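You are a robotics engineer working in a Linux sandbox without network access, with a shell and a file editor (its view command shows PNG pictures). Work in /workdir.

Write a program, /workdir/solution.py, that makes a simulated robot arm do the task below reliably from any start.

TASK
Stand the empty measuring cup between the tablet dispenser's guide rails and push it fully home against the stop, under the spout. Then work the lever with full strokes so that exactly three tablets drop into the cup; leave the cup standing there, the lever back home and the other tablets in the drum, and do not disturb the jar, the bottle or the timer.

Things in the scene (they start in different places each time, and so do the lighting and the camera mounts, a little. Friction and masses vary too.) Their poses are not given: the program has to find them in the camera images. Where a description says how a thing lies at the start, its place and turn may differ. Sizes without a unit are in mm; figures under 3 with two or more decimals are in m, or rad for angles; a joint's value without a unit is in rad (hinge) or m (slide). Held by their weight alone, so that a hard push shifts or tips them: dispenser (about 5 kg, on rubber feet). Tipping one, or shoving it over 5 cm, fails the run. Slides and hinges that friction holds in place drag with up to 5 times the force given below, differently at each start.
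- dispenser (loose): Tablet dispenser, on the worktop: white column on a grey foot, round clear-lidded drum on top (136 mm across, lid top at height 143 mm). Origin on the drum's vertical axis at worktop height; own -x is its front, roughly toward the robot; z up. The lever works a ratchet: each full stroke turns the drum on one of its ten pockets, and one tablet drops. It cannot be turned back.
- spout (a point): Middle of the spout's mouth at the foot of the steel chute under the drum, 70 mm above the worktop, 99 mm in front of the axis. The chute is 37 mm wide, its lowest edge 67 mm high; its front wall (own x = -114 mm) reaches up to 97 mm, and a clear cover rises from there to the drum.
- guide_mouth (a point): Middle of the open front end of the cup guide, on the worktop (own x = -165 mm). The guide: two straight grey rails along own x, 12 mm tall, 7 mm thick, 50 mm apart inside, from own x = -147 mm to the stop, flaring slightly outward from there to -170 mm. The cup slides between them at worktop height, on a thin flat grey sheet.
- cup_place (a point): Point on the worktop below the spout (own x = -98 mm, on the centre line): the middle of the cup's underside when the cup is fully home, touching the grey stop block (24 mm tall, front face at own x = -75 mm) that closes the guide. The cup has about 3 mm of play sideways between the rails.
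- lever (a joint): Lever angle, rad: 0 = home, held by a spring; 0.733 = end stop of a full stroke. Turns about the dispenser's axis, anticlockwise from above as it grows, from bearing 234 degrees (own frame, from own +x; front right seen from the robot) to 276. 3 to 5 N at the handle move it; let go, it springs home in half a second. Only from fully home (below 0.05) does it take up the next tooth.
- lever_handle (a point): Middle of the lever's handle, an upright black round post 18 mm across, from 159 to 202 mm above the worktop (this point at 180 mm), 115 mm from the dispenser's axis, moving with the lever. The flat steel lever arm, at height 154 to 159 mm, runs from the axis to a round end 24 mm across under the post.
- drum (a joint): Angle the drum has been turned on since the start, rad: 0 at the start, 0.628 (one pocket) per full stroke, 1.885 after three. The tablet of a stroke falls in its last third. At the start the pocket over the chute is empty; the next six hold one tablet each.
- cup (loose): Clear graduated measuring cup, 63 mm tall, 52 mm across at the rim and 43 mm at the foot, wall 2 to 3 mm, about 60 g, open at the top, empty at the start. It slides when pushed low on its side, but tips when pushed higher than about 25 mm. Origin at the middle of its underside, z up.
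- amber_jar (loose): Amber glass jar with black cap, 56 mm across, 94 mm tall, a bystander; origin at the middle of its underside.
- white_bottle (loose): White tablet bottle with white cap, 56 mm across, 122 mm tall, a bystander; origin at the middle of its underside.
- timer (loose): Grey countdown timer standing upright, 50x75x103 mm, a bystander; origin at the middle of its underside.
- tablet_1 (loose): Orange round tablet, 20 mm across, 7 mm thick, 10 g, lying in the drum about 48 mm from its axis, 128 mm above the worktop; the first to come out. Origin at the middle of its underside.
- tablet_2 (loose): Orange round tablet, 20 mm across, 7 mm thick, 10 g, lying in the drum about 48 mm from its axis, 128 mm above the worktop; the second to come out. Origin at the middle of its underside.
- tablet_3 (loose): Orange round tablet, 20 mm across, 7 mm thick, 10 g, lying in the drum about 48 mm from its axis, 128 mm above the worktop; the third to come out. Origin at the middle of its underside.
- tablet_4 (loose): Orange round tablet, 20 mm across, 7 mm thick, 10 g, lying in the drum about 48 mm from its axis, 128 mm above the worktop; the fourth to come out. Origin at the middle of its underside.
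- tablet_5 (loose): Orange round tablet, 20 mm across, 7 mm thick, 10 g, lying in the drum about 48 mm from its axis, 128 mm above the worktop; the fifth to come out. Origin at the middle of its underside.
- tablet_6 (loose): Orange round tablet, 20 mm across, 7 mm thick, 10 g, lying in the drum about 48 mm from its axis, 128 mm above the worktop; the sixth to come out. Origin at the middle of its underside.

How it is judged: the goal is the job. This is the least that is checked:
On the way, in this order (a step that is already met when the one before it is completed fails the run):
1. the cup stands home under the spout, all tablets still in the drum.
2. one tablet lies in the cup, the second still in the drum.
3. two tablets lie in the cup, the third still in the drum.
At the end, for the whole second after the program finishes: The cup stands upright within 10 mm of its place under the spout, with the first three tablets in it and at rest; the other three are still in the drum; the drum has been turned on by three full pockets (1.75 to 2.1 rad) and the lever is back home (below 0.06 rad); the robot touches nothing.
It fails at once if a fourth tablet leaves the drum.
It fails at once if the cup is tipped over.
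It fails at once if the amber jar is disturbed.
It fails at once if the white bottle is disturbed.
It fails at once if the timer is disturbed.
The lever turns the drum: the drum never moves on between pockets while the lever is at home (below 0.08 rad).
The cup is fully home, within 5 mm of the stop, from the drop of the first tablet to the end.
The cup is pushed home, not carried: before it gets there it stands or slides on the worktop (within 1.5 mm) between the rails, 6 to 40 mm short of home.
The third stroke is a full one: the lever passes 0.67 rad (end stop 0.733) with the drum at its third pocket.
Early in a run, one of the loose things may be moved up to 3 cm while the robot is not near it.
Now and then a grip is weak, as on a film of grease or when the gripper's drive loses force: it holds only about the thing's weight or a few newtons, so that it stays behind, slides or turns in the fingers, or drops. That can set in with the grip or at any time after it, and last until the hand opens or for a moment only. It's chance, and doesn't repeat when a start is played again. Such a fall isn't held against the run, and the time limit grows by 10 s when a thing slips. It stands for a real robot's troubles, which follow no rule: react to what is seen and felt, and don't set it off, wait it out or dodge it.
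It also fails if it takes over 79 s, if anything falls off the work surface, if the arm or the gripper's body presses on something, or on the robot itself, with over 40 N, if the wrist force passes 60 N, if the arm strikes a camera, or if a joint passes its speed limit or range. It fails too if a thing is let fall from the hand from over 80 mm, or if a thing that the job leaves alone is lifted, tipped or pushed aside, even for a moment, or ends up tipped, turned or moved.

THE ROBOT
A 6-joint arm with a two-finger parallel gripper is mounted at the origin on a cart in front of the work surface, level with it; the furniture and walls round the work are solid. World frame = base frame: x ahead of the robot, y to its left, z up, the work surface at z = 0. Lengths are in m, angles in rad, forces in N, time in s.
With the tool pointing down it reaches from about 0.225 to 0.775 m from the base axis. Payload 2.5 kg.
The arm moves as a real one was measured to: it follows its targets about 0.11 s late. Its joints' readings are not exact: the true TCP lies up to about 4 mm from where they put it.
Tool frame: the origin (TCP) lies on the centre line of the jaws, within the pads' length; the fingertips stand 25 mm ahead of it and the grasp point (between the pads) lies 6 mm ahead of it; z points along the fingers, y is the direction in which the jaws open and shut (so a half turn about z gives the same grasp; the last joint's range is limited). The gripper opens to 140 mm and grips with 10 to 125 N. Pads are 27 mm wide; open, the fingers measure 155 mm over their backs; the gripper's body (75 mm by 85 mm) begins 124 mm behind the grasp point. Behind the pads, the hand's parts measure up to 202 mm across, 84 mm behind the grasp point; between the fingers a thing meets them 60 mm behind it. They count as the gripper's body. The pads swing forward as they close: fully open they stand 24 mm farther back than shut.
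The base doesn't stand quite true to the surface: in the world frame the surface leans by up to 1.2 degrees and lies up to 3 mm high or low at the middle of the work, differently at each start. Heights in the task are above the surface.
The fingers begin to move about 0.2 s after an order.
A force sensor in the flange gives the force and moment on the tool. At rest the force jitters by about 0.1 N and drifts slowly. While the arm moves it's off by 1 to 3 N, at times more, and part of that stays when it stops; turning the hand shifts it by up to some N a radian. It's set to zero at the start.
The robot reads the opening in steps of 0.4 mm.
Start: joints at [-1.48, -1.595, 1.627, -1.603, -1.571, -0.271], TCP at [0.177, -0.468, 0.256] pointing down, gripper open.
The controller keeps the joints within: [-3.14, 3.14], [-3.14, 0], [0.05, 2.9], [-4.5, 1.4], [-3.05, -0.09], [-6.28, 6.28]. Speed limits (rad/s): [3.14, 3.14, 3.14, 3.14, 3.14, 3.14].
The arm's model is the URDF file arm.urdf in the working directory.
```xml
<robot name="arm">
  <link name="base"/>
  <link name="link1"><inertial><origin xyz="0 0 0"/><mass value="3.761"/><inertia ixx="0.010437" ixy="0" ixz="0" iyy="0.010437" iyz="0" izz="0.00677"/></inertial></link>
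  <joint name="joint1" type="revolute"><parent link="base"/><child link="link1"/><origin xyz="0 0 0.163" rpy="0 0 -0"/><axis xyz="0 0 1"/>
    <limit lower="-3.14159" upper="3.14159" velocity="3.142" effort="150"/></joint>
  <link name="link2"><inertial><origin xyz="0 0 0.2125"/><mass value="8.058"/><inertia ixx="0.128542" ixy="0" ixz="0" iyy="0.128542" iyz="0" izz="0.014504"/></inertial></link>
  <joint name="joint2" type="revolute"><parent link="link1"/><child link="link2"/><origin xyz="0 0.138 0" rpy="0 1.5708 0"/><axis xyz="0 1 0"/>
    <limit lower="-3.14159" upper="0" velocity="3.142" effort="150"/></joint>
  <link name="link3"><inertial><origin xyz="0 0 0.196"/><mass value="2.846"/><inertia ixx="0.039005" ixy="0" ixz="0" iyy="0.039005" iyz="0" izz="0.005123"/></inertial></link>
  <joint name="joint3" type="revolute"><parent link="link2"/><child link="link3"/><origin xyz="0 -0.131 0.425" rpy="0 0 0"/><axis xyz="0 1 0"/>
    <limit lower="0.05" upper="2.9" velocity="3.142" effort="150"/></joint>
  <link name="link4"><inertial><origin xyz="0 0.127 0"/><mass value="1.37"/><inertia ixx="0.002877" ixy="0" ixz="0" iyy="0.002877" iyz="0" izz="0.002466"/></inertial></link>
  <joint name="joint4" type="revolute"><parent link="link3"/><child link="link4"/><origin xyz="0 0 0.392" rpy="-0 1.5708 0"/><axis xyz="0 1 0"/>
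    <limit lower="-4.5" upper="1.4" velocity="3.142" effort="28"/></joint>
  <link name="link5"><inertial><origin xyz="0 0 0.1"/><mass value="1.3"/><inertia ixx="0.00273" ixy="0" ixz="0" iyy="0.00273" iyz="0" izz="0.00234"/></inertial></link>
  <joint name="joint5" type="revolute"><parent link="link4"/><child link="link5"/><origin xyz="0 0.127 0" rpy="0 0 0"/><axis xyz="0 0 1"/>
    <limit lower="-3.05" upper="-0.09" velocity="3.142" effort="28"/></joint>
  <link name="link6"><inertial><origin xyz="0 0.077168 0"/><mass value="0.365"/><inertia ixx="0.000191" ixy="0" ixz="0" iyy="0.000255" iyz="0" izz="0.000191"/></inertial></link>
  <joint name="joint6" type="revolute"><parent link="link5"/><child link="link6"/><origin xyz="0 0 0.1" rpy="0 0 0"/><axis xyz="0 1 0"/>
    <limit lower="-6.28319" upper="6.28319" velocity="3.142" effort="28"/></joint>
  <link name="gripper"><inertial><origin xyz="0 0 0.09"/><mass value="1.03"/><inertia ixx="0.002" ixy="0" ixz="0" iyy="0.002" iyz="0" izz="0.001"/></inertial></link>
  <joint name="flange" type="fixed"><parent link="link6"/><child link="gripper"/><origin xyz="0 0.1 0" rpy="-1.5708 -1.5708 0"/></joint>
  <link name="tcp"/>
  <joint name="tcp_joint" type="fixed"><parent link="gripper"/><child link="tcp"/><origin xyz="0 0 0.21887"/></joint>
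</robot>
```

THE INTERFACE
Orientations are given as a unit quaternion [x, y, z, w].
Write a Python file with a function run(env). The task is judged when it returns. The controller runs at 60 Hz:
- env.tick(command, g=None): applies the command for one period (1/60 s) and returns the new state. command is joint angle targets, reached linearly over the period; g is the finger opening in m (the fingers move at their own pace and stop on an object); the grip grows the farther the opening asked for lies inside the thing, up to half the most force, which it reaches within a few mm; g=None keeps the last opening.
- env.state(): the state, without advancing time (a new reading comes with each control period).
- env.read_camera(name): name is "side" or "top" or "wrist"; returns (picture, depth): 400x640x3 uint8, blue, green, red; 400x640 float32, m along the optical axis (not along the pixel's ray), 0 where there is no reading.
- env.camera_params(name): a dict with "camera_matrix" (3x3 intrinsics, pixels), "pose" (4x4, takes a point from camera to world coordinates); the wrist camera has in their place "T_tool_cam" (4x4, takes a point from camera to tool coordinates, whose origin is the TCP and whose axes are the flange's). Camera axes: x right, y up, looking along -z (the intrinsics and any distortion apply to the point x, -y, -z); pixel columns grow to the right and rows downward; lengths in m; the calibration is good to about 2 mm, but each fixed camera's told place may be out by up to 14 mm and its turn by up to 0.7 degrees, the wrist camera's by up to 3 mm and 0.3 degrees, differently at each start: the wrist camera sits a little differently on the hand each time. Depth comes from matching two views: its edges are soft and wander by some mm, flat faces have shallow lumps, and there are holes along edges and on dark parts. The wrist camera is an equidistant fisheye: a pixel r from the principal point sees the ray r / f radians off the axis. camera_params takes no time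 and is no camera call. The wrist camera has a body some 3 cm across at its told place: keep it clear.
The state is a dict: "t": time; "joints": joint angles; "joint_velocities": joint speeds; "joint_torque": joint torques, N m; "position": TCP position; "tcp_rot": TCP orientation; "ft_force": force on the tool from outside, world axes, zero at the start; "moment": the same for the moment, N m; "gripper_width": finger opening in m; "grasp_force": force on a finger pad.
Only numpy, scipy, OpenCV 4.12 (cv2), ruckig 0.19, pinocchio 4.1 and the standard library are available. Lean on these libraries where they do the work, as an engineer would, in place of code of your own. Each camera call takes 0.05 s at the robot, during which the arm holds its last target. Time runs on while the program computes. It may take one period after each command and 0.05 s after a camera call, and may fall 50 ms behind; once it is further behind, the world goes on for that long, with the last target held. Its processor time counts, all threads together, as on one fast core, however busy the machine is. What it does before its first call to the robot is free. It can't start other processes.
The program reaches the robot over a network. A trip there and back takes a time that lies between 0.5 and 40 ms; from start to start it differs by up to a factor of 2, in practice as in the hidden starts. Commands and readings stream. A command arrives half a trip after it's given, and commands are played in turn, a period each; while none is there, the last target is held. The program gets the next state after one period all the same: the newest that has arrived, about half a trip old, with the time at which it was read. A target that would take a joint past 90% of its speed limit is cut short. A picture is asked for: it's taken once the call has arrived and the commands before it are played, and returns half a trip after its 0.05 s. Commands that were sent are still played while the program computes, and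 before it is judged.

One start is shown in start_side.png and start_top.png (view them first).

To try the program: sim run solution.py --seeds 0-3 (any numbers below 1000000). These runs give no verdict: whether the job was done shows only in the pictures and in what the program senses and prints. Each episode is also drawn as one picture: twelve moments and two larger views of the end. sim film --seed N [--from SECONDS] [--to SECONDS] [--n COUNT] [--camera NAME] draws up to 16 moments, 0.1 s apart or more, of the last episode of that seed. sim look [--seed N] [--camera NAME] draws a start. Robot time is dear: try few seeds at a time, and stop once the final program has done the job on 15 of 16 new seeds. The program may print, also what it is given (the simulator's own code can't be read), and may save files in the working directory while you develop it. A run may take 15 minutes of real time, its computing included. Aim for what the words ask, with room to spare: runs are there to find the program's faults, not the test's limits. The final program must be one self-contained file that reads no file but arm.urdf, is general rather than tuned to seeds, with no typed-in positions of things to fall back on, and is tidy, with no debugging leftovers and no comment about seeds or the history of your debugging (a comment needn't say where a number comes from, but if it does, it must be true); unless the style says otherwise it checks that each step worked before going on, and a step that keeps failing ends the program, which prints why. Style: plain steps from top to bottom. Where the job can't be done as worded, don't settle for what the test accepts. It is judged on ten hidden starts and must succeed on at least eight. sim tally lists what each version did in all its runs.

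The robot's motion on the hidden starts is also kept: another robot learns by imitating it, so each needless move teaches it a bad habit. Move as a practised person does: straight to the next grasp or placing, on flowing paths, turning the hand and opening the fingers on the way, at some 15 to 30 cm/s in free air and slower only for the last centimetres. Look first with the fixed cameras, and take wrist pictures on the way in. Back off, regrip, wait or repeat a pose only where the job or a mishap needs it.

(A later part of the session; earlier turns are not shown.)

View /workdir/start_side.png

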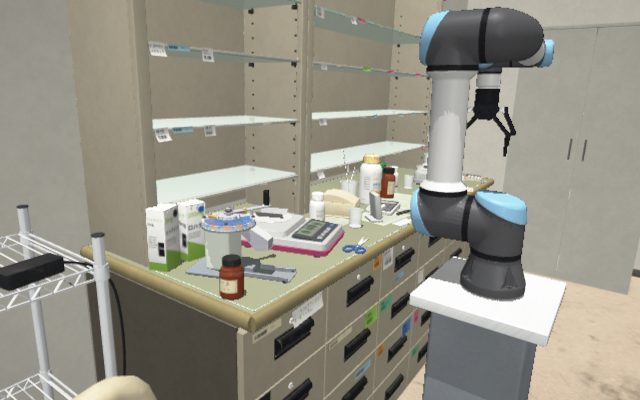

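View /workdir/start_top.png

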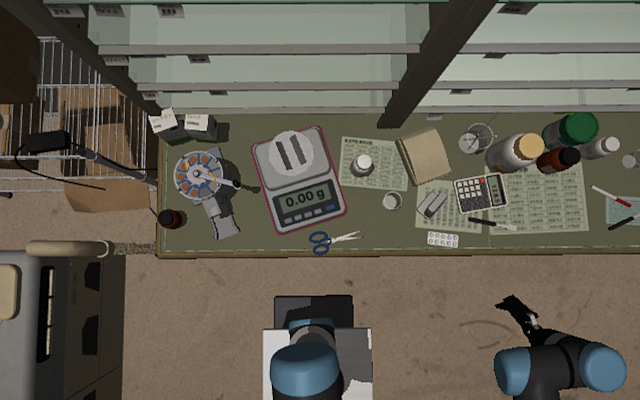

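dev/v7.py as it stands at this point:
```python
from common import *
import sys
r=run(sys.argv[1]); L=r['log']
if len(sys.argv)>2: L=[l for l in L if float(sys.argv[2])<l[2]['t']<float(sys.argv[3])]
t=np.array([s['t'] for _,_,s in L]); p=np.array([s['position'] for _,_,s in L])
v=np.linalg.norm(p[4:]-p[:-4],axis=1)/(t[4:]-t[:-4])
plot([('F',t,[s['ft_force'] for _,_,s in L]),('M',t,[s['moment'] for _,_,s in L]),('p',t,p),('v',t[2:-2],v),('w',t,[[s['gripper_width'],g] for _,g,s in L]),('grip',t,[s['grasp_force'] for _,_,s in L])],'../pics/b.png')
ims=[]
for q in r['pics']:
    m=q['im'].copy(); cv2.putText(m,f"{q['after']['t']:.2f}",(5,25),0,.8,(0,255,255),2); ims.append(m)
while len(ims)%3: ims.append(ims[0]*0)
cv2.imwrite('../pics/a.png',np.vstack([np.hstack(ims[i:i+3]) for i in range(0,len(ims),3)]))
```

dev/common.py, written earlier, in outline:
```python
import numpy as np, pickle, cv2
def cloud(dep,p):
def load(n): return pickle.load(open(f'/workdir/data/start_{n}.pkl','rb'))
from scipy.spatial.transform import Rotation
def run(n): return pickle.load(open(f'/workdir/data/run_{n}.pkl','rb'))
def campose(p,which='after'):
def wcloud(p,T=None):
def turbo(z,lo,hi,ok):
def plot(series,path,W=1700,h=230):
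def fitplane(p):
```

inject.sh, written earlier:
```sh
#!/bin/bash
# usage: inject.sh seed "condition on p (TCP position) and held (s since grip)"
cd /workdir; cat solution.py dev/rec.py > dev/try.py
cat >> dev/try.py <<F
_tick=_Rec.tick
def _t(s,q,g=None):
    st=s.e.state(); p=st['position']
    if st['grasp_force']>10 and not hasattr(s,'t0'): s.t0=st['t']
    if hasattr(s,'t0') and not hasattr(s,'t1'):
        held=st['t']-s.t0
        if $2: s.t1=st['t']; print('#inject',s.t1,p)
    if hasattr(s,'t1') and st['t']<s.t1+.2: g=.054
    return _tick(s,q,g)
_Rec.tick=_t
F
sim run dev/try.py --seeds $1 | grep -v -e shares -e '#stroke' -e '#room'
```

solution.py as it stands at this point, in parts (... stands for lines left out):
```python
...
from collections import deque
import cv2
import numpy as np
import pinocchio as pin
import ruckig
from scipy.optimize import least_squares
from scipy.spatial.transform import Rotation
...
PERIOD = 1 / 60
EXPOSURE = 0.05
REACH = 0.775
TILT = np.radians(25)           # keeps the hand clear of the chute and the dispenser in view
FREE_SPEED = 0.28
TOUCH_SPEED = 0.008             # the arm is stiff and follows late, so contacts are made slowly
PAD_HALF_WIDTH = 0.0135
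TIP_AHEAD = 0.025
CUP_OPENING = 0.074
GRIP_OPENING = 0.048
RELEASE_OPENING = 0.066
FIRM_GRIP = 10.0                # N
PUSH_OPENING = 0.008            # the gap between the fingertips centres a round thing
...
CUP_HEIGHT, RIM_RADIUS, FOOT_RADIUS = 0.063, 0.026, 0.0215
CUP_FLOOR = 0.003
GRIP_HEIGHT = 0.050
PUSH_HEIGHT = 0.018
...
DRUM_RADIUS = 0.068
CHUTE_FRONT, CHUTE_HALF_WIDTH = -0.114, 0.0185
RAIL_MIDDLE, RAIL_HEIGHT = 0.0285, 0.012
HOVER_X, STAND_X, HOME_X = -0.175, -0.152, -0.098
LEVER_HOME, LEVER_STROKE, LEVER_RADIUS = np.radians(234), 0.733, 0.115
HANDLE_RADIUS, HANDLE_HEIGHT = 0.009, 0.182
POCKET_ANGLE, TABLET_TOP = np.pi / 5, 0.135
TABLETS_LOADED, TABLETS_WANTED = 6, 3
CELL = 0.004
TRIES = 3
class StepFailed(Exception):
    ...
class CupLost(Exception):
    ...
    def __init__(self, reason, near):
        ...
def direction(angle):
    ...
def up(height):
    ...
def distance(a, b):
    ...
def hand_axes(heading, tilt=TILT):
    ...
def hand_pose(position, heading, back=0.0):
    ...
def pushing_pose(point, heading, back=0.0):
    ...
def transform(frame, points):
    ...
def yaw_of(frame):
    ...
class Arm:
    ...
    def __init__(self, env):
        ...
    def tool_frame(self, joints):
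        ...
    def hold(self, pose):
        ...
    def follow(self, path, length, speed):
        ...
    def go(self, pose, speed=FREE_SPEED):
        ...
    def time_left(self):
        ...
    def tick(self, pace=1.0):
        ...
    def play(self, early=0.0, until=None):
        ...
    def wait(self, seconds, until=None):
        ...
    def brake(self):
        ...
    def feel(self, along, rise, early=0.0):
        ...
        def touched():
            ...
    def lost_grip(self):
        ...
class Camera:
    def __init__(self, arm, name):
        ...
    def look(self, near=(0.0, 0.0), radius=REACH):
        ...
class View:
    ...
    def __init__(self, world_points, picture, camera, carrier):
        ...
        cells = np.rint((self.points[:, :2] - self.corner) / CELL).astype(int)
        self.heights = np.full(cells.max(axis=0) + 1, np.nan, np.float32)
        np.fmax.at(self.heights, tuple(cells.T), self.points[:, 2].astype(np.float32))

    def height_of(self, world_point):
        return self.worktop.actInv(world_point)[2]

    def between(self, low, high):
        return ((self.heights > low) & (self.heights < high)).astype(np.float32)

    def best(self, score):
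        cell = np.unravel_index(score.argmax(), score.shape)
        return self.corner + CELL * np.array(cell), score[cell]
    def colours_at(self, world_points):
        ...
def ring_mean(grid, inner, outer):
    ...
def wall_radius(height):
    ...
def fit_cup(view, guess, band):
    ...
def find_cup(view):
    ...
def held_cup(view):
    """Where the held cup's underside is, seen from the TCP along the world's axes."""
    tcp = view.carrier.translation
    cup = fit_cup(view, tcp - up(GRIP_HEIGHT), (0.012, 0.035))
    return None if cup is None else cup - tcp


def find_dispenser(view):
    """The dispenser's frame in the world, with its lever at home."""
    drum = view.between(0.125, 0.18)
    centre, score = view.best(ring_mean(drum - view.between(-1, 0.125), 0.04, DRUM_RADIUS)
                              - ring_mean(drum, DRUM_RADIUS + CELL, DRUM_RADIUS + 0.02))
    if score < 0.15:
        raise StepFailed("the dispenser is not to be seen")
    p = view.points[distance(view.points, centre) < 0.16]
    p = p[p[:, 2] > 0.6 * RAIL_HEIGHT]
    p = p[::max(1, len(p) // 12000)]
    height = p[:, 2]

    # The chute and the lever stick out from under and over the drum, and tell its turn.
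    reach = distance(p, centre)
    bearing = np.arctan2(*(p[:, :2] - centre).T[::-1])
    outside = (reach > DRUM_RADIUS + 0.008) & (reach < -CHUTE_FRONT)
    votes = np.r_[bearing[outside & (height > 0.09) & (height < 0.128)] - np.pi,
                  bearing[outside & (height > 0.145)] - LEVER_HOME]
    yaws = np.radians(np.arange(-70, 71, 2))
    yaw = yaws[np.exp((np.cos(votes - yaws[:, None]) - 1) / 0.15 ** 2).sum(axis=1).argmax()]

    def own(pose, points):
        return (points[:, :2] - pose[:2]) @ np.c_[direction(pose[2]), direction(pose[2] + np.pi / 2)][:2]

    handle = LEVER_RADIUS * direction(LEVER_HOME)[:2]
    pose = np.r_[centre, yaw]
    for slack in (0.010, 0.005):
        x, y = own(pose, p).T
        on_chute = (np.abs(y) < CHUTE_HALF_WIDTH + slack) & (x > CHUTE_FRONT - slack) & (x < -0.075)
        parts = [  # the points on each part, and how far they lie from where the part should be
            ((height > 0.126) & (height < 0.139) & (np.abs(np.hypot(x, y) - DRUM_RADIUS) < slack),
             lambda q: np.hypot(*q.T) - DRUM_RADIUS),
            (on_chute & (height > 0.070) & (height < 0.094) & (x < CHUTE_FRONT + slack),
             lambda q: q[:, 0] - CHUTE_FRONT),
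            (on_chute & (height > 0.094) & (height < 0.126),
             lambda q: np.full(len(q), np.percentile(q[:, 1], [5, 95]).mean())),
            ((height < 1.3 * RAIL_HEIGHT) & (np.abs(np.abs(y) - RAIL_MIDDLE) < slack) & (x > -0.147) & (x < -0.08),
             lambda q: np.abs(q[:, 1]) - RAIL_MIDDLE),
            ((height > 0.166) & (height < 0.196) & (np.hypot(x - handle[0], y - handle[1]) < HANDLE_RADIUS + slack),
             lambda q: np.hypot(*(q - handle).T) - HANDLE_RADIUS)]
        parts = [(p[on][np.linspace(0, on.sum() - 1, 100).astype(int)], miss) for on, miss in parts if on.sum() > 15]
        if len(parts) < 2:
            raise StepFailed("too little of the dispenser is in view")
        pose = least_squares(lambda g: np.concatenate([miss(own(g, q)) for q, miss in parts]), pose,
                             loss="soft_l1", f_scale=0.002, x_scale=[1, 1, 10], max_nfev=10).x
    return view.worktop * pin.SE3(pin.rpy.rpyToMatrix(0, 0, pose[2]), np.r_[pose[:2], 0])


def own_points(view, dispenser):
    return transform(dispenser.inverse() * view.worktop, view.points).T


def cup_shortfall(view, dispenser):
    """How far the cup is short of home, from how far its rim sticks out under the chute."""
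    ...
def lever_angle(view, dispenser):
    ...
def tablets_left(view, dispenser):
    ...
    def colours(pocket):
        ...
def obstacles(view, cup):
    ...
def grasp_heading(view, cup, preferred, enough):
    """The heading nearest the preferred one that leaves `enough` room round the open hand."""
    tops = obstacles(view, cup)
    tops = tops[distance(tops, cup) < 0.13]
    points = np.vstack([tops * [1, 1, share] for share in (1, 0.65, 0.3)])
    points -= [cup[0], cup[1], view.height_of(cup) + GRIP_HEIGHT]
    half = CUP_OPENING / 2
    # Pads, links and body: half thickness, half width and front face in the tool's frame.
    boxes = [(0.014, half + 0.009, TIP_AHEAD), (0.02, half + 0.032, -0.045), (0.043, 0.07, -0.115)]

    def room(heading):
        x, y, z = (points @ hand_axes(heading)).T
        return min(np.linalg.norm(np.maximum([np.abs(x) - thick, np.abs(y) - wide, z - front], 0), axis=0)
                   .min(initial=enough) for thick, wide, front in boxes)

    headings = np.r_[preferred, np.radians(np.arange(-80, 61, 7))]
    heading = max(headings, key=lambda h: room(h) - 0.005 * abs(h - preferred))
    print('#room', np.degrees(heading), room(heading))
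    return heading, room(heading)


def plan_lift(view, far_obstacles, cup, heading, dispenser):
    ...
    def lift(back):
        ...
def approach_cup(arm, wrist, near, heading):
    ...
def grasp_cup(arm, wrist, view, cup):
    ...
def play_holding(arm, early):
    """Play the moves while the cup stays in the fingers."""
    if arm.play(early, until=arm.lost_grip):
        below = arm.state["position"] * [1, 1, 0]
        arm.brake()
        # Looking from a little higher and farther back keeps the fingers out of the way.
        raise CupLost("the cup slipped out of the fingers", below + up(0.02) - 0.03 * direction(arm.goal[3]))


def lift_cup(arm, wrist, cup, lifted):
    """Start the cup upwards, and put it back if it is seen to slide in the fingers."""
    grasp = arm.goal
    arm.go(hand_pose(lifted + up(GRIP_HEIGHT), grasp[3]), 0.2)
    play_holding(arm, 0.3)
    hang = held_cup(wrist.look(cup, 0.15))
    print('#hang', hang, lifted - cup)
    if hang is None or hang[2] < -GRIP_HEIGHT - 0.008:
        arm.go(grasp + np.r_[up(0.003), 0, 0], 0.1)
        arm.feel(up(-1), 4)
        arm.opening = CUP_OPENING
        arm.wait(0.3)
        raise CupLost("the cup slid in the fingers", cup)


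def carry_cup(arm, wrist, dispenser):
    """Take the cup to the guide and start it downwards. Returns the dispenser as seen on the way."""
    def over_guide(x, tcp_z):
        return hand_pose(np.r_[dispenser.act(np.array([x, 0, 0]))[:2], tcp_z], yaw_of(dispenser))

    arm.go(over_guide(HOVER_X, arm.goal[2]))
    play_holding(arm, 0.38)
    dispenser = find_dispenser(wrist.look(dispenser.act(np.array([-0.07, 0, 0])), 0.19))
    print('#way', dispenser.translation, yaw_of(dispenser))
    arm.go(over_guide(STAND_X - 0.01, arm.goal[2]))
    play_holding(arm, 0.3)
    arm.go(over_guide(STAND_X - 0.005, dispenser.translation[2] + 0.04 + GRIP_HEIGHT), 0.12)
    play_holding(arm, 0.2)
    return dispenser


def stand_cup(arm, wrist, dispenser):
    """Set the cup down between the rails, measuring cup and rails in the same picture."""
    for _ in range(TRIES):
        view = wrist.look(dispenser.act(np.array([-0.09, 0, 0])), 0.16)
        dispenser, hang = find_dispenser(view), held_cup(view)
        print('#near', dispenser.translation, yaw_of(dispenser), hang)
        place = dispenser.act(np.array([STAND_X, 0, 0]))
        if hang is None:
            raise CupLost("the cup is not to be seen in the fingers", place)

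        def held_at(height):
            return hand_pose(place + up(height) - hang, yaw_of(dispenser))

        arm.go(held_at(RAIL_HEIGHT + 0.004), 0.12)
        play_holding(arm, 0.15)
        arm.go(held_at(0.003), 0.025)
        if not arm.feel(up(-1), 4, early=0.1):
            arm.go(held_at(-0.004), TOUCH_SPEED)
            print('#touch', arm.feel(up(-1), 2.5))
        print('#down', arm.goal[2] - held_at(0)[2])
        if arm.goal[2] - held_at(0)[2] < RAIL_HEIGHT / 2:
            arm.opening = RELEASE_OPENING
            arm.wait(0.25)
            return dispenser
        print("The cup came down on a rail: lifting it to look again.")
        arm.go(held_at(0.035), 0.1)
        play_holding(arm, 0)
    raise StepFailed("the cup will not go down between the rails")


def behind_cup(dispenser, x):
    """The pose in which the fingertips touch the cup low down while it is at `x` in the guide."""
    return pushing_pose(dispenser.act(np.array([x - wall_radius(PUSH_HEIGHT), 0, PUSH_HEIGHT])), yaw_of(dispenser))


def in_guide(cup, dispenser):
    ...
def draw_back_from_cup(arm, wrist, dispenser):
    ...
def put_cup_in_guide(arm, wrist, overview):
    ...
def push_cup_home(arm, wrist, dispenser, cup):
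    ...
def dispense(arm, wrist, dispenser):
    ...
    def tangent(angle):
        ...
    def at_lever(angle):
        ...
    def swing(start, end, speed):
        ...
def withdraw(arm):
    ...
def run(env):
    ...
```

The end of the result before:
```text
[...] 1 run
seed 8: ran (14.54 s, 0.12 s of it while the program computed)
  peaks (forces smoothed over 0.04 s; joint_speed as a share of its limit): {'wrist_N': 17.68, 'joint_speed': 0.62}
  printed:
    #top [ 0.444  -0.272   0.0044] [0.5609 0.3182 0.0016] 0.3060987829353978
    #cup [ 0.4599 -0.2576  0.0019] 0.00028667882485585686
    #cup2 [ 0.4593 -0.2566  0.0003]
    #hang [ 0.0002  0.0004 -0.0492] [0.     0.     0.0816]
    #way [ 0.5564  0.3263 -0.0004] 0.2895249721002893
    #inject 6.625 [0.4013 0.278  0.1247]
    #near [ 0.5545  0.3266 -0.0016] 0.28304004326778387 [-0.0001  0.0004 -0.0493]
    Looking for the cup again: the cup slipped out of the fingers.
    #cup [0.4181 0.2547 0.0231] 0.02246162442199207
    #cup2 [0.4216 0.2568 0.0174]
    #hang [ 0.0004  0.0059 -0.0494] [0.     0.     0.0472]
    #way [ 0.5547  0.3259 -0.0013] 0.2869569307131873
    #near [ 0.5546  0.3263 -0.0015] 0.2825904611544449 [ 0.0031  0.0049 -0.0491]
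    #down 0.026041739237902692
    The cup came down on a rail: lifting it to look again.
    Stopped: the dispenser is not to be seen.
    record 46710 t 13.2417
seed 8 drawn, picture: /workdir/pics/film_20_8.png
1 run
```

```bash
cd /workdir/dev; python3 v7.py 71309; cp ../pics/a.png ../pics/c.png; python3 v7.py 46710; python3 - <<'E'
from common import *
for q,g,s in run(95308)['log']:
    if 3.7<s['t']<5.6 and round(s['t']*60)%3==0: print(round(s['t'],2),g,round(s['gripper_width'],4),round(s['grasp_force'],2),s['position'][2].round(4),s['ft_force'].round(1))
E
```

View /workdir/pics/c.png

View /workdir/pics/a.png

```text
3.75 0.048 0.0498 33.27 0.0545 [-4.6 -0.   6.2]
3.8 0.048 0.0494 42.0 0.0547 [-4.5  0.3  3.2]
3.85 0.054 0.0494 41.99 0.0547 [-4.1 -0.3  0.8]
3.9 0.054 0.0494 42.02 0.0549 [-3.  -0.5 -2.3]
3.95 0.054 0.0494 42.02 0.0561 [-2.6 -0.3 -3.2]
4.0 0.054 0.0494 42.02 0.0589 [-3.1 -0.4 -2.6]
4.05 0.048 0.0506 17.1 0.0634 [-3.  -0.4 -2.8]
4.1 0.048 0.0541 0.0 0.07 [-3.  -1.  -2.1]
4.15 0.048 0.0541 0.01 0.0781 [-2.2 -0.6 -2.6]
4.2 0.048 0.0541 0.02 0.0873 [-2.  -0.1 -1.5]
4.25 0.048 0.0529 0.0 0.097 [-2.3 -0.  -1.4]
4.35 0.048 0.0478 0.0 0.1153 [-2.7  0.5  1.6]
4.4 0.048 0.0478 0.0 0.12 [-2.5  0.4 -1.8]
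4.45 0.048 0.0478 0.0 0.1247 [-2.7  0.5 -2. ]
4.5 0.048 0.0478 0.0 0.1299 [-2.6 -1.1 -0.3]
4.55 0.048 0.0478 0.0 0.1336 [-3.4 -0.4  0.8]
4.6 0.048 0.0478 0.0 0.1347 [-3.2 -1.2  1. ]
4.65 0.048 0.0478 0.0 0.1327 [-3.2 -0.6  0.2]
4.7 0.048 0.0478 0.0 0.1291 [-3.2 -0.6  0.1]
4.75 0.048 0.0478 0.0 0.1246 [-3.2 -1.  -0. ]
4.8 0.048 0.0478 0.0 0.1198 [-2.3 -0.5 -0.4]
4.85 0.048 0.0478 0.0 0.1148 [-2.8 -0.3 -0.6]
4.9 0.048 0.0478 0.0 0.1098 [-2.8  0.1 -1.1]
4.95 0.048 0.0478 0.0 0.1048 [-3.  -0.2 -0.7]
5.0 0.048 0.0478 0.0 0.0998 [-2.6 -0.3 -0.6]
5.05 0.048 0.0478 0.0 0.0948 [-3.1 -0.6 -0.5]
5.1 0.048 0.0478 20.0 0.0902 [-12.5   5.5  37. ]
5.15 0.074 0.0482 36.31 0.0895 [-15.9  14.   67.2]
5.2 0.074 0.0482 16.93 0.0902 [-9.2  6.7 27. ]
5.25 0.074 0.0482 9.52 0.0909 [-7.5  3.5 16.5]
5.3 0.074 0.0482 7.16 0.0912 [-6.5  2.9 12.7]
5.35 0.074 0.056 0.27 0.0909 [-3.2 -0.6 -0.4]
5.4 0.074 0.0685 0.0 0.0904 [-3.2 -0.3 -0.7]
5.45 0.074 0.0739 0.0 0.0903 [-2.8 -0.4 -0.6]
5.5 0.074 0.0739 0.0 0.0902 [-2.6 -0.3 -0.7]
5.55 0.074 0.0739 0.0 0.0904 [-2.7 -0.6 -0.5]
```

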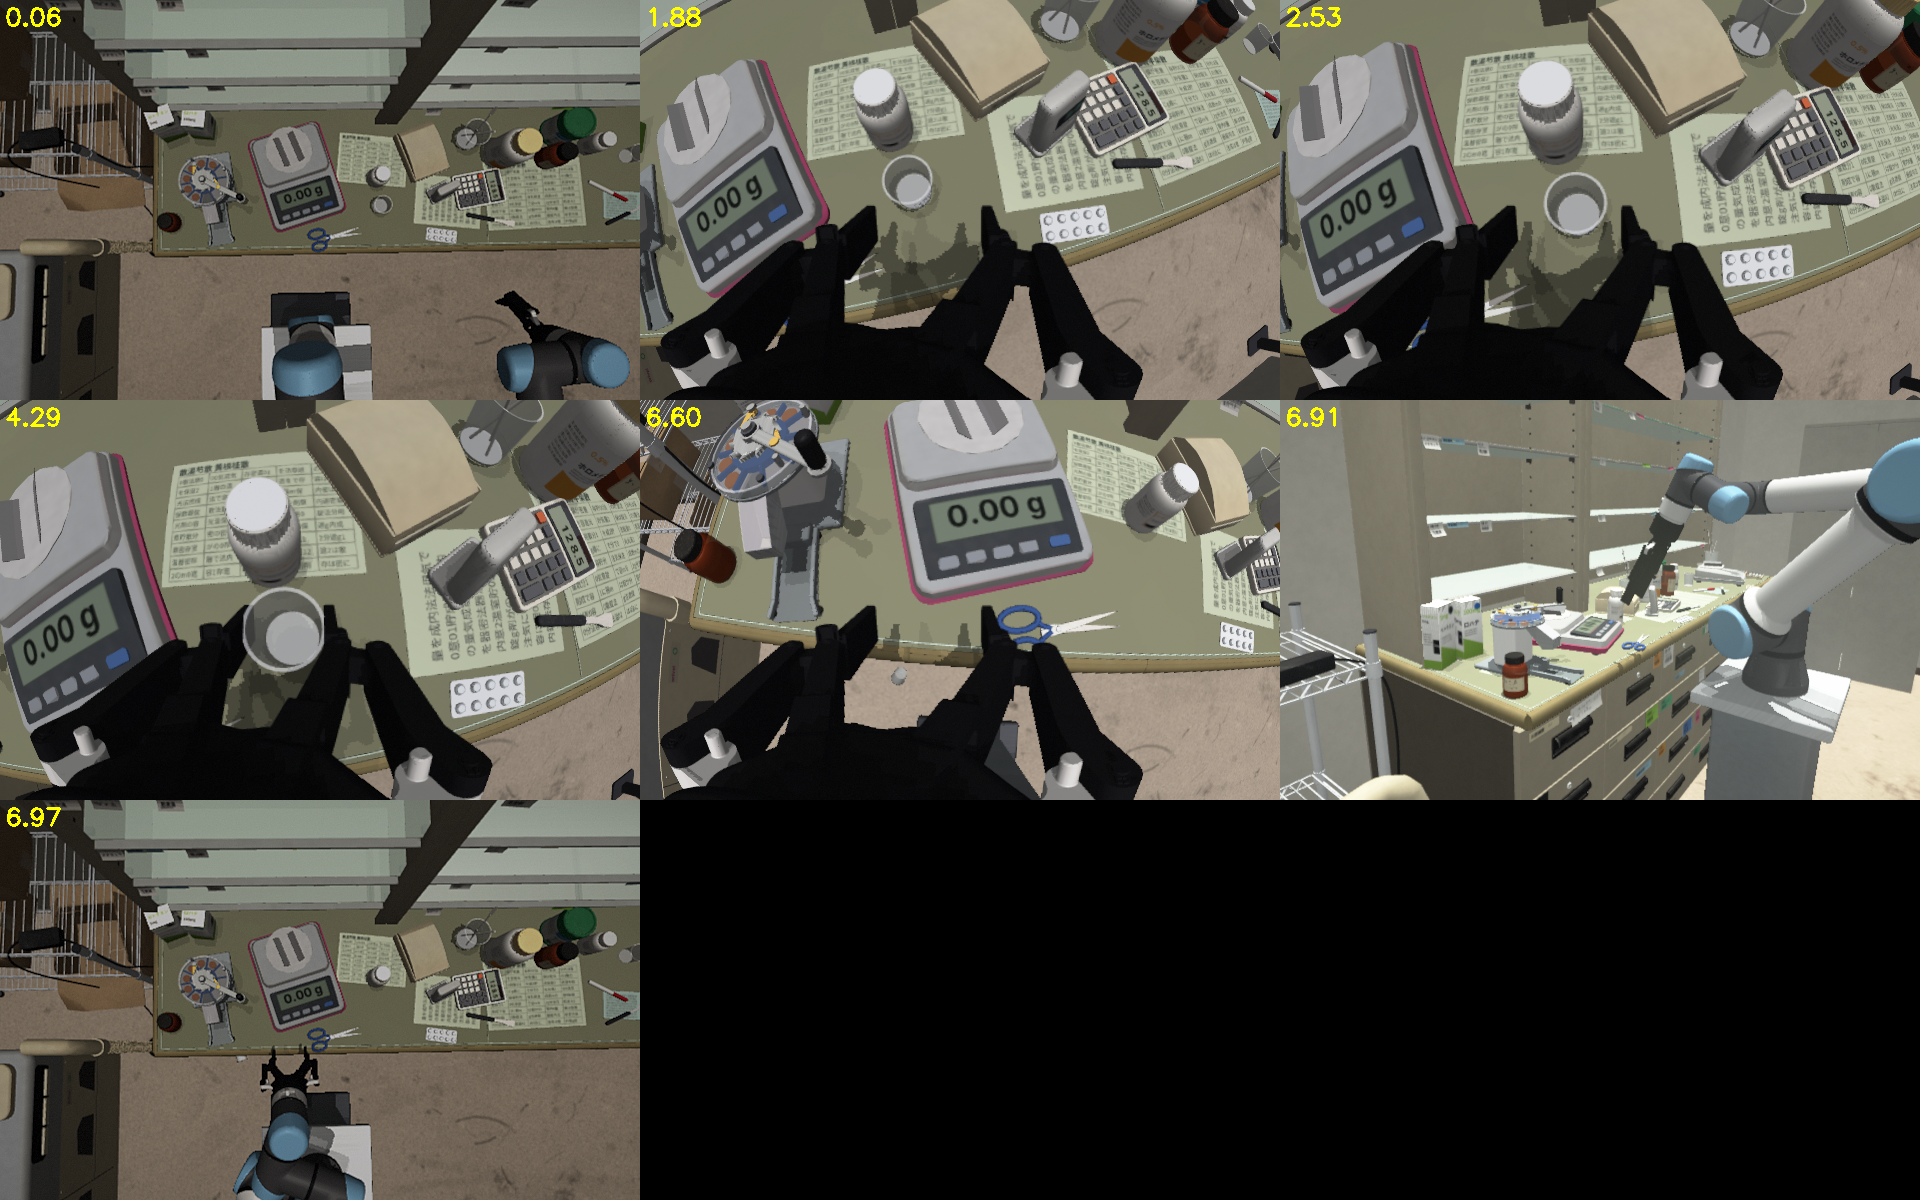

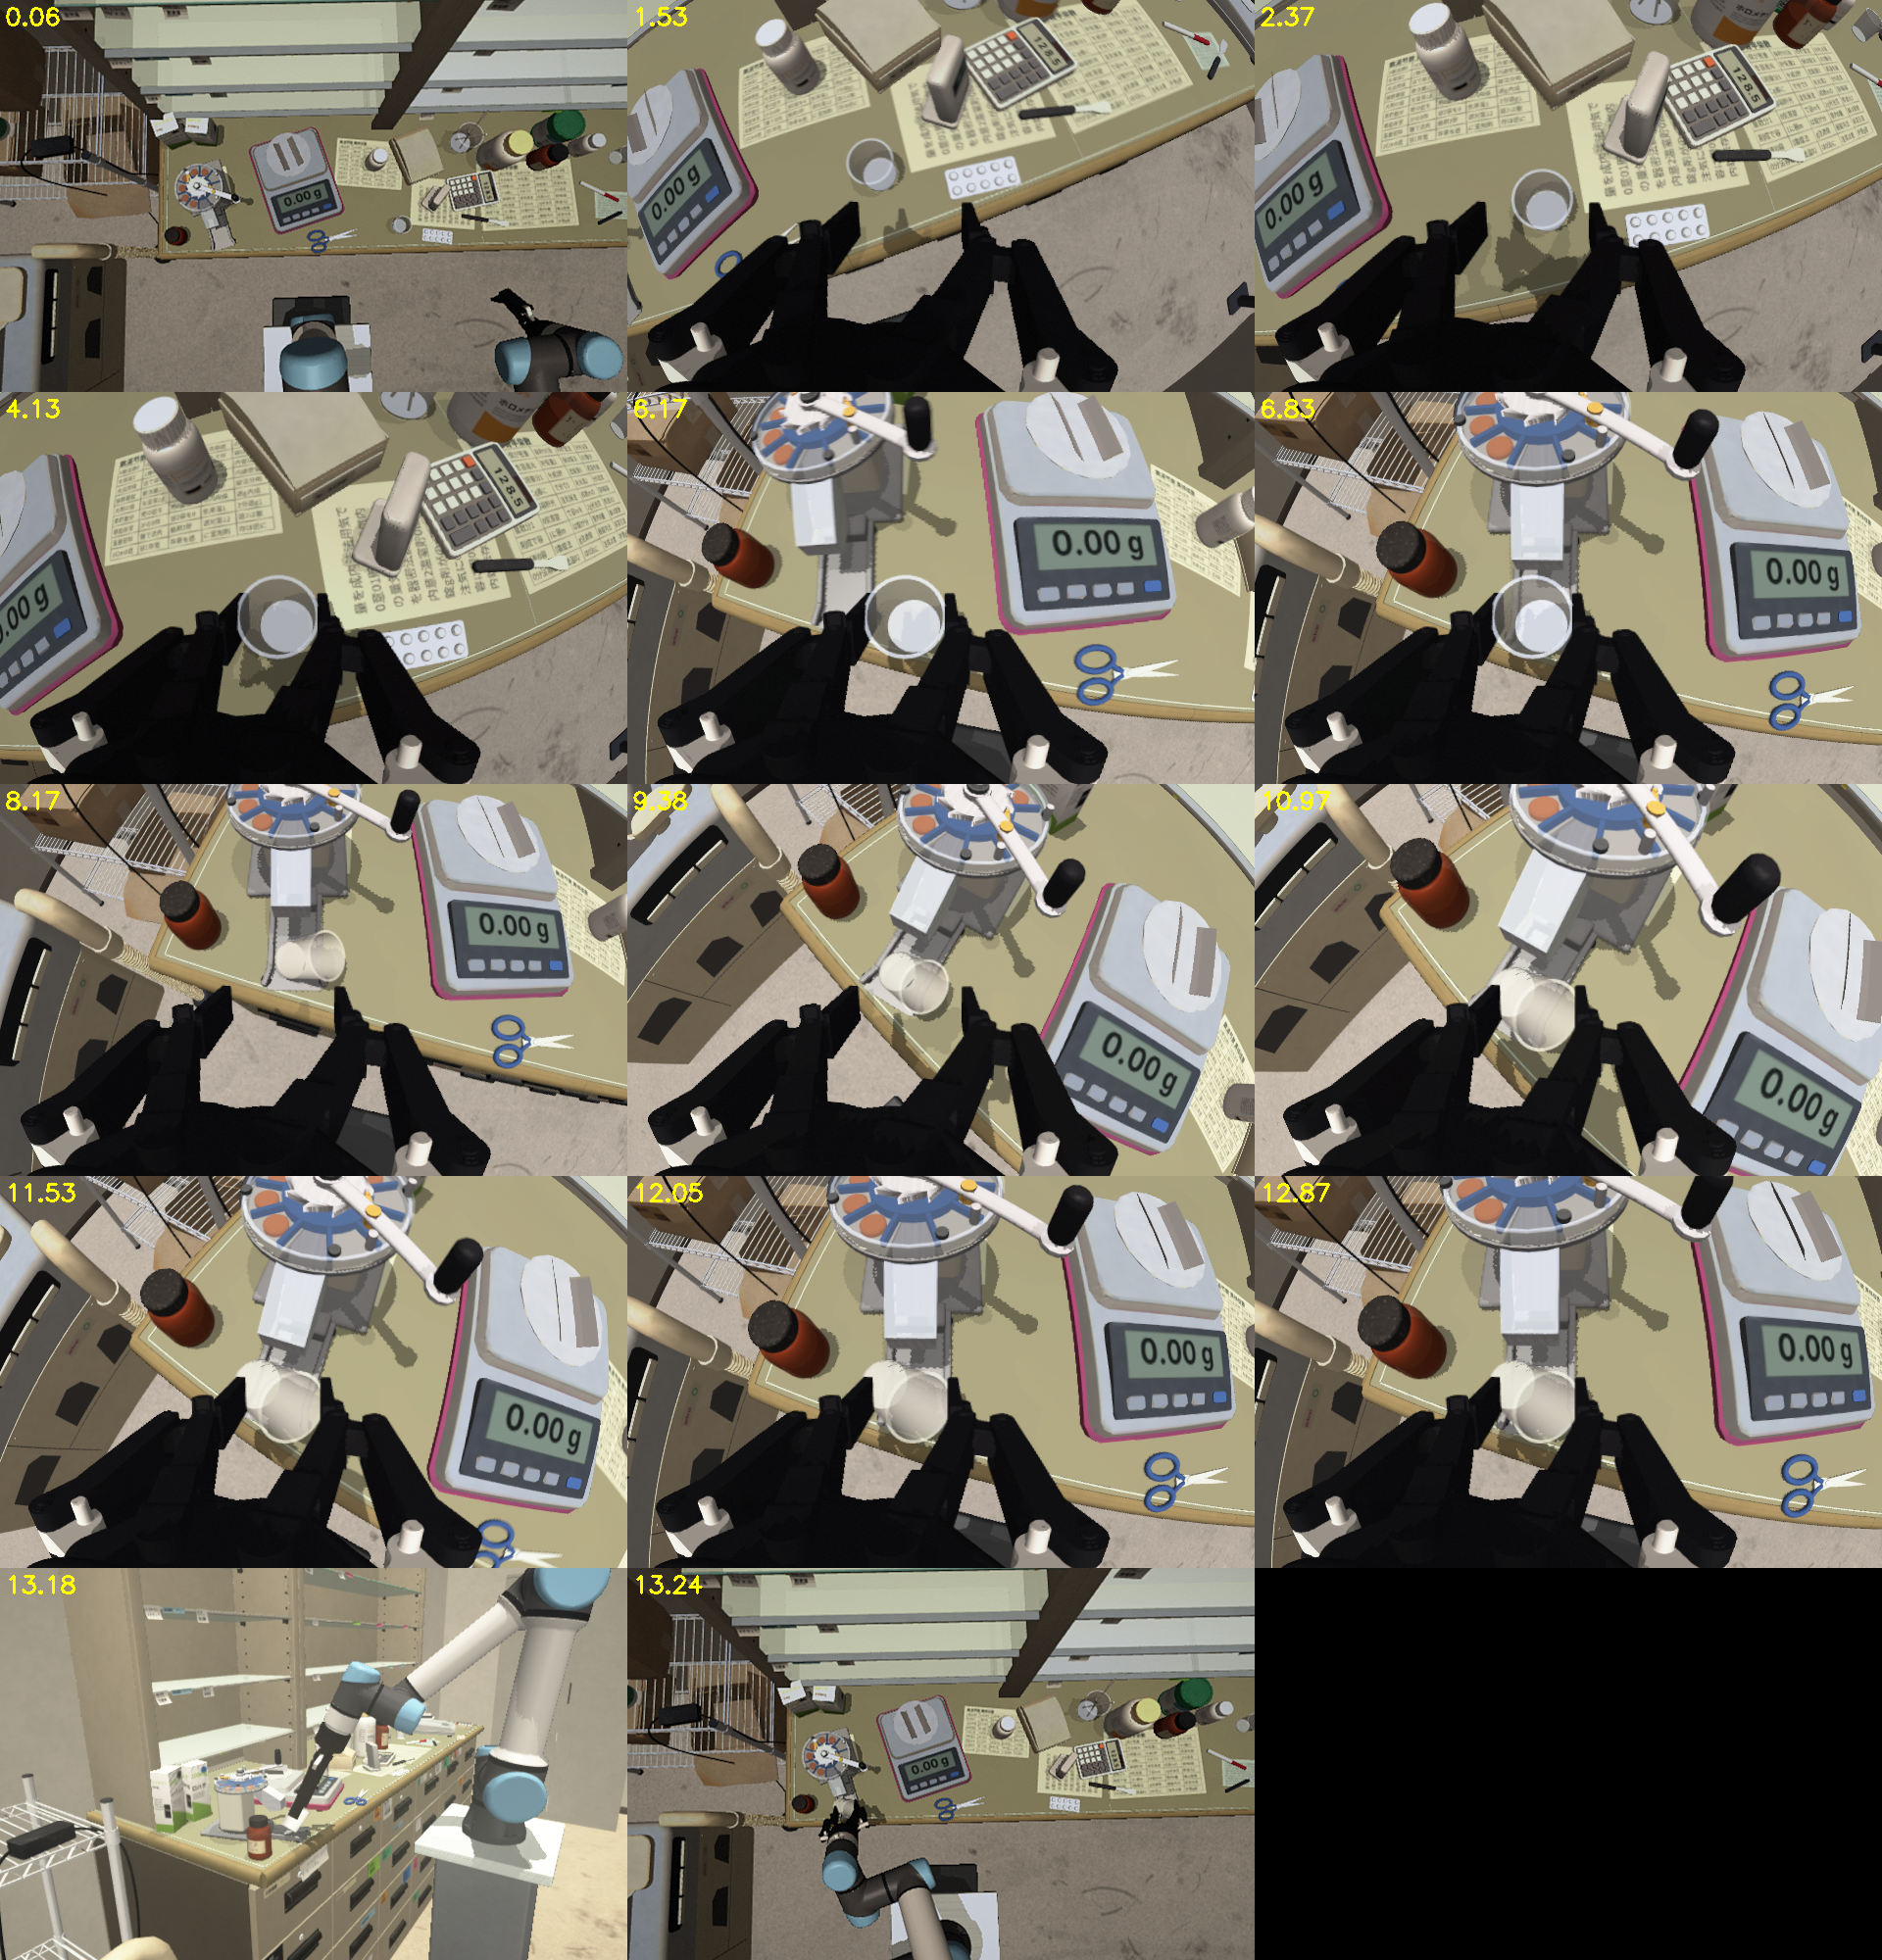

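```bash
cd /workdir; python3 - <<'E'
s=open('solution.py').read()
def rep(a,b):
    global s
    assert s.count(a)==1,(a,s.count(a)); s=s.replace(a,b)
def between(a,b,new):
    global s
    i=s.index(a); j=s.index(b,i) if b else len(s); s=s[:i]+new+s[j:]
between("def find_dispenser","def own_points",'''def fit_dispenser(view, guess):
    """The dispenser's frame near `guess`, from its drum, chute, rails and handle (lever at home)."""
    def own(pose, points):
        return (points[:, :2] - pose[:2]) @ np.c_[direction(pose[2]), direction(pose[2] + np.pi / 2)][:2]

    guess = view.worktop.inverse() * guess
    pose = np.r_[guess.translation[:2], yaw_of(guess)]
    p = view.points[(distance(view.points, pose) < 0.16) & (view.points[:, 2] > 0.6 * RAIL_HEIGHT)]
    p = p[::max(1, len(p) // 12000)]
    z = p[:, 2]
    handle = LEVER_RADIUS * direction(LEVER_HOME)
    for slack in (0.010, 0.005):
        xy = own(pose, p)
        x, y = xy.T
        on_chute = (np.abs(y) < CHUTE_HALF_WIDTH + slack) & (x > CHUTE_FRONT - slack) & (x < -0.075)
        parts = [  # which points lie on each part, and how far they are from where it should be
            ((z > 0.126) & (z < 0.139) & (np.abs(np.hypot(x, y) - DRUM_RADIUS) < slack),
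             lambda q: np.hypot(*q.T) - DRUM_RADIUS),
            (on_chute & (z > 0.070) & (z < 0.094) & (x < CHUTE_FRONT + slack),
             lambda q: q[:, 0] - CHUTE_FRONT),
            (on_chute & (z > 0.094) & (z < 0.126),
             lambda q: np.full(len(q), np.percentile(q[:, 1], [5, 95]).mean())),
            ((z < 1.3 * RAIL_HEIGHT) & (np.abs(np.abs(y) - RAIL_MIDDLE) < slack) & (x > -0.147) & (x < -0.08),
             lambda q: np.abs(q[:, 1]) - RAIL_MIDDLE),
            ((z > 0.166) & (z < 0.196) & (distance(xy, handle) < HANDLE_RADIUS + slack),
             lambda q: distance(q, handle) - HANDLE_RADIUS)]
        parts = [(p[on][np.linspace(0, on.sum() - 1, 100).astype(int)], miss) for on, miss in parts if on.sum() > 15]
        if len(parts) < 2:
            raise StepFailed("too little of the dispenser is in view")
        pose = least_squares(lambda g: np.concatenate([miss(own(g, q)) for q, miss in parts]), pose,
                             loss="soft_l1", f_scale=0.002, x_scale=[1, 1, 10], max_nfev=10).x
    return view.standing_frame(pose[:2], pose[2])


def find_dispenser(view):
    """The dispenser's frame: its drum is a disc of known size, and chute and lever tell its turn."""
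    drum = view.between(0.125, 0.18)
    centre, score = view.best(ring_mean(drum - view.between(-1, 0.125), 0.04, DRUM_RADIUS)
                              - ring_mean(drum, DRUM_RADIUS + CELL, DRUM_RADIUS + 0.02))
    print('#score', score)
    if score < 0.1:
        raise StepFailed("the dispenser is not to be seen")
    reach = distance(view.points, centre)
    x, y, z = (view.points[(reach > DRUM_RADIUS + 0.008) & (reach < -CHUTE_FRONT)][::3] - np.r_[centre, 0]).T
    bearing = np.arctan2(y, x)
    votes = np.r_[bearing[(z > 0.09) & (z < 0.128)] - np.pi, bearing[z > 0.145] - LEVER_HOME]
    yaws = np.radians(np.arange(-70, 71, 2))
    support = np.exp((np.cos(votes - yaws[:, None]) - 1) / 0.15 ** 2).sum(axis=1)
    return fit_dispenser(view, view.standing_frame(centre, yaws[support.argmax()]))


''')
rep('''    def between(self''','''    def standing_frame(self, xy, yaw):
        return self.worktop * pin.SE3(pin.rpy.rpyToMatrix(0, 0, yaw), np.r_[xy, 0])

    def between(self''')
rep('''        below = arm.state["position"] * [1, 1, 0]
''','''        below = arm.state["position"] * [1, 1, 0]
        arm.opening = CUP_OPENING
''')
between("def lift_cup","def carry_cup",'''def set_down(arm, standing):
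    """Lower the held cup by feel towards the hand pose `standing`. Returns how far above it it stopped."""
    def above(height):
        return standing + np.r_[up(height), 0, 0]

    arm.go(above(min(RAIL_HEIGHT + 0.004, arm.goal[2] - standing[2])), 0.12)
    play_holding(arm, 0.15)
    arm.go(above(0.003), 0.025)
    if not arm.feel(up(-1), 4, early=0.1):
        arm.go(above(-0.003), TOUCH_SPEED)
        print('#touch', arm.feel(up(-1), 2.5))
    print('#down', arm.goal[2] - standing[2])
    return arm.goal[2] - standing[2]


def let_go(arm):
    arm.opening = RELEASE_OPENING
    arm.wait(0.25)


def lift_cup(arm, wrist, cup, lifted):
    """Start the cup upwards, and put it back if it is seen to slide in the fingers."""
    heading = arm.goal[3]
    arm.go(hand_pose(lifted + up(GRIP_HEIGHT), heading), 0.2)
    play_holding(arm, 0.3)
    hang = held_cup(wrist.look(cup, 0.15))
    print('#hang', hang, lifted - cup)
    if hang is not None and hang[2] > -GRIP_HEIGHT - 0.008:
        return
    play_holding(arm, 0)
    if hang is None:
        raise CupLost("the cup stayed behind", cup)
    set_down(arm, hand_pose(cup - hang, heading))
    let_go(arm)
    raise CupLost("the cup slid in the fingers", cup)


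''')
between("def stand_cup","def behind_cup",'''def stand_cup(arm, wrist, dispenser):
    """Set the cup down between the rails, measuring cup and rails in the same picture."""
    for _ in range(TRIES):
        view = wrist.look(dispenser.act(np.array([-0.09, 0, 0])), 0.16)
        dispenser, hang = fit_dispenser(view, dispenser), held_cup(view)
        print('#near', dispenser.translation, yaw_of(dispenser), hang)
        place = dispenser.act(np.array([STAND_X, 0, 0]))
        if hang is None:
            raise CupLost("the cup is not to be seen in the fingers", place)
        if set_down(arm, hand_pose(place - hang, yaw_of(dispenser))) < RAIL_HEIGHT / 2:
            let_go(arm)
            return dispenser
        print("The cup came down on a rail: lifting it to look again.")
        arm.go(arm.goal + np.r_[up(0.035), 0, 0], 0.1)
        play_holding(arm, 0)
    raise StepFailed("the cup will not go down between the rails")


''')
rep("    print('#room', np.degrees(heading), room(heading))\n","    print('#room', round(np.degrees(heading)), round(room(heading), 4))\n")
open('solution.py','w').write(s)
E
dev/inject.sh 9 "held>0.1";  dev/inject.sh 10 "p[1]>0.2 and p[2]<0.095"
```

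```text
seed 9: ran (27.48 s)
  peaks (forces smoothed over 0.04 s; joint_speed as a share of its limit): {'wrist_N': 11.71, 'joint_speed': 0.57}
  printed:
    #score 0.86609954
    #top [ 0.5288 -0.201   0.0039] [ 0.5743  0.3163 -0.0017] 0.25087678411844766
    #cup [ 0.5362 -0.1935  0.0027] -0.00014528200369526116
    #cup2 [ 0.535  -0.1946  0.0015]
    #inject 3.8917 [ 0.5352 -0.1946  0.0518]
    #hang None [0.     0.     0.0867]
    Looking for the cup again: the cup slipped out of the fingers.
    #cup [ 0.5325 -0.1935  0.0031] -0.00013874363325562522
    #cup2 [ 0.5338 -0.1939  0.0016]
    #hang [-0.0006 -0.0008 -0.0494] [0.     0.     0.0867]
    #score 0.8288984
    #way [ 0.5544  0.3126 -0.0009] 0.2520167790351741
    #near [ 0.5535  0.3122 -0.0019] 0.24377606829122375 [-0.0004 -0.0009 -0.0495]
    #touch True
    #down 1.9176018032494857e-05
    #stands [-0.1523 -0.0005  0.0001]
    #touch True
    #home 0.0002549244801669764
    #shortfall -0.0003697252584834304
    Done: the cup is home and three tablets have left the drum.
    record 57111 t 26.1833
seed 9 drawn, picture: /workdir/pics/film_21_9.png
1 run
seed 10: ran (24.93 s, 0.17 s of it while the program computed)
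  peaks (forces smoothed over 0.04 s; joint_speed as a share of its limit): {'wrist_N': 14.28, 'joint_speed': 0.55}
  printed:
    #score 0.8686556
    #top [ 0.4679 -0.2629 -0.0054] [0.6079 0.3228 0.0035] 0.23076532444842493
    #cup [ 0.4682 -0.2613 -0.0017] -0.00013121404255063245
    #cup2 [ 0.4678 -0.2609 -0.0028]
    #hang [ 0.0006  0.0011 -0.0484] [0.    0.    0.091]
    #score 0.5804714
    #way [0.6025 0.3237 0.0008] 0.23258713192943872
    #near [ 0.6014  0.3229 -0.0003] 0.2236682692352055 [ 0.      0.0017 -0.0484]
    #inject 7.025 [0.4493 0.2873 0.0945]
    #down 0.014764127898738572
    The cup came down on a rail: lifting it to look again.
    #near [ 0.6012  0.3236 -0.0001] 0.2270797478830641 [-0.0013  0.0012 -0.0624]
    #touch True
    #down 0.0010737408938570475
    #stands [-0.1533 -0.0028 -0.0004]
    #touch True
    #home 0.0005473435238825573
    #shortfall -0.000792095172040902
    Done: the cup is home and three tablets have left the drum.
    record 99212 t 23.575
seed 10 drawn, picture: /workdir/pics/film_22_10.png
1 run
```

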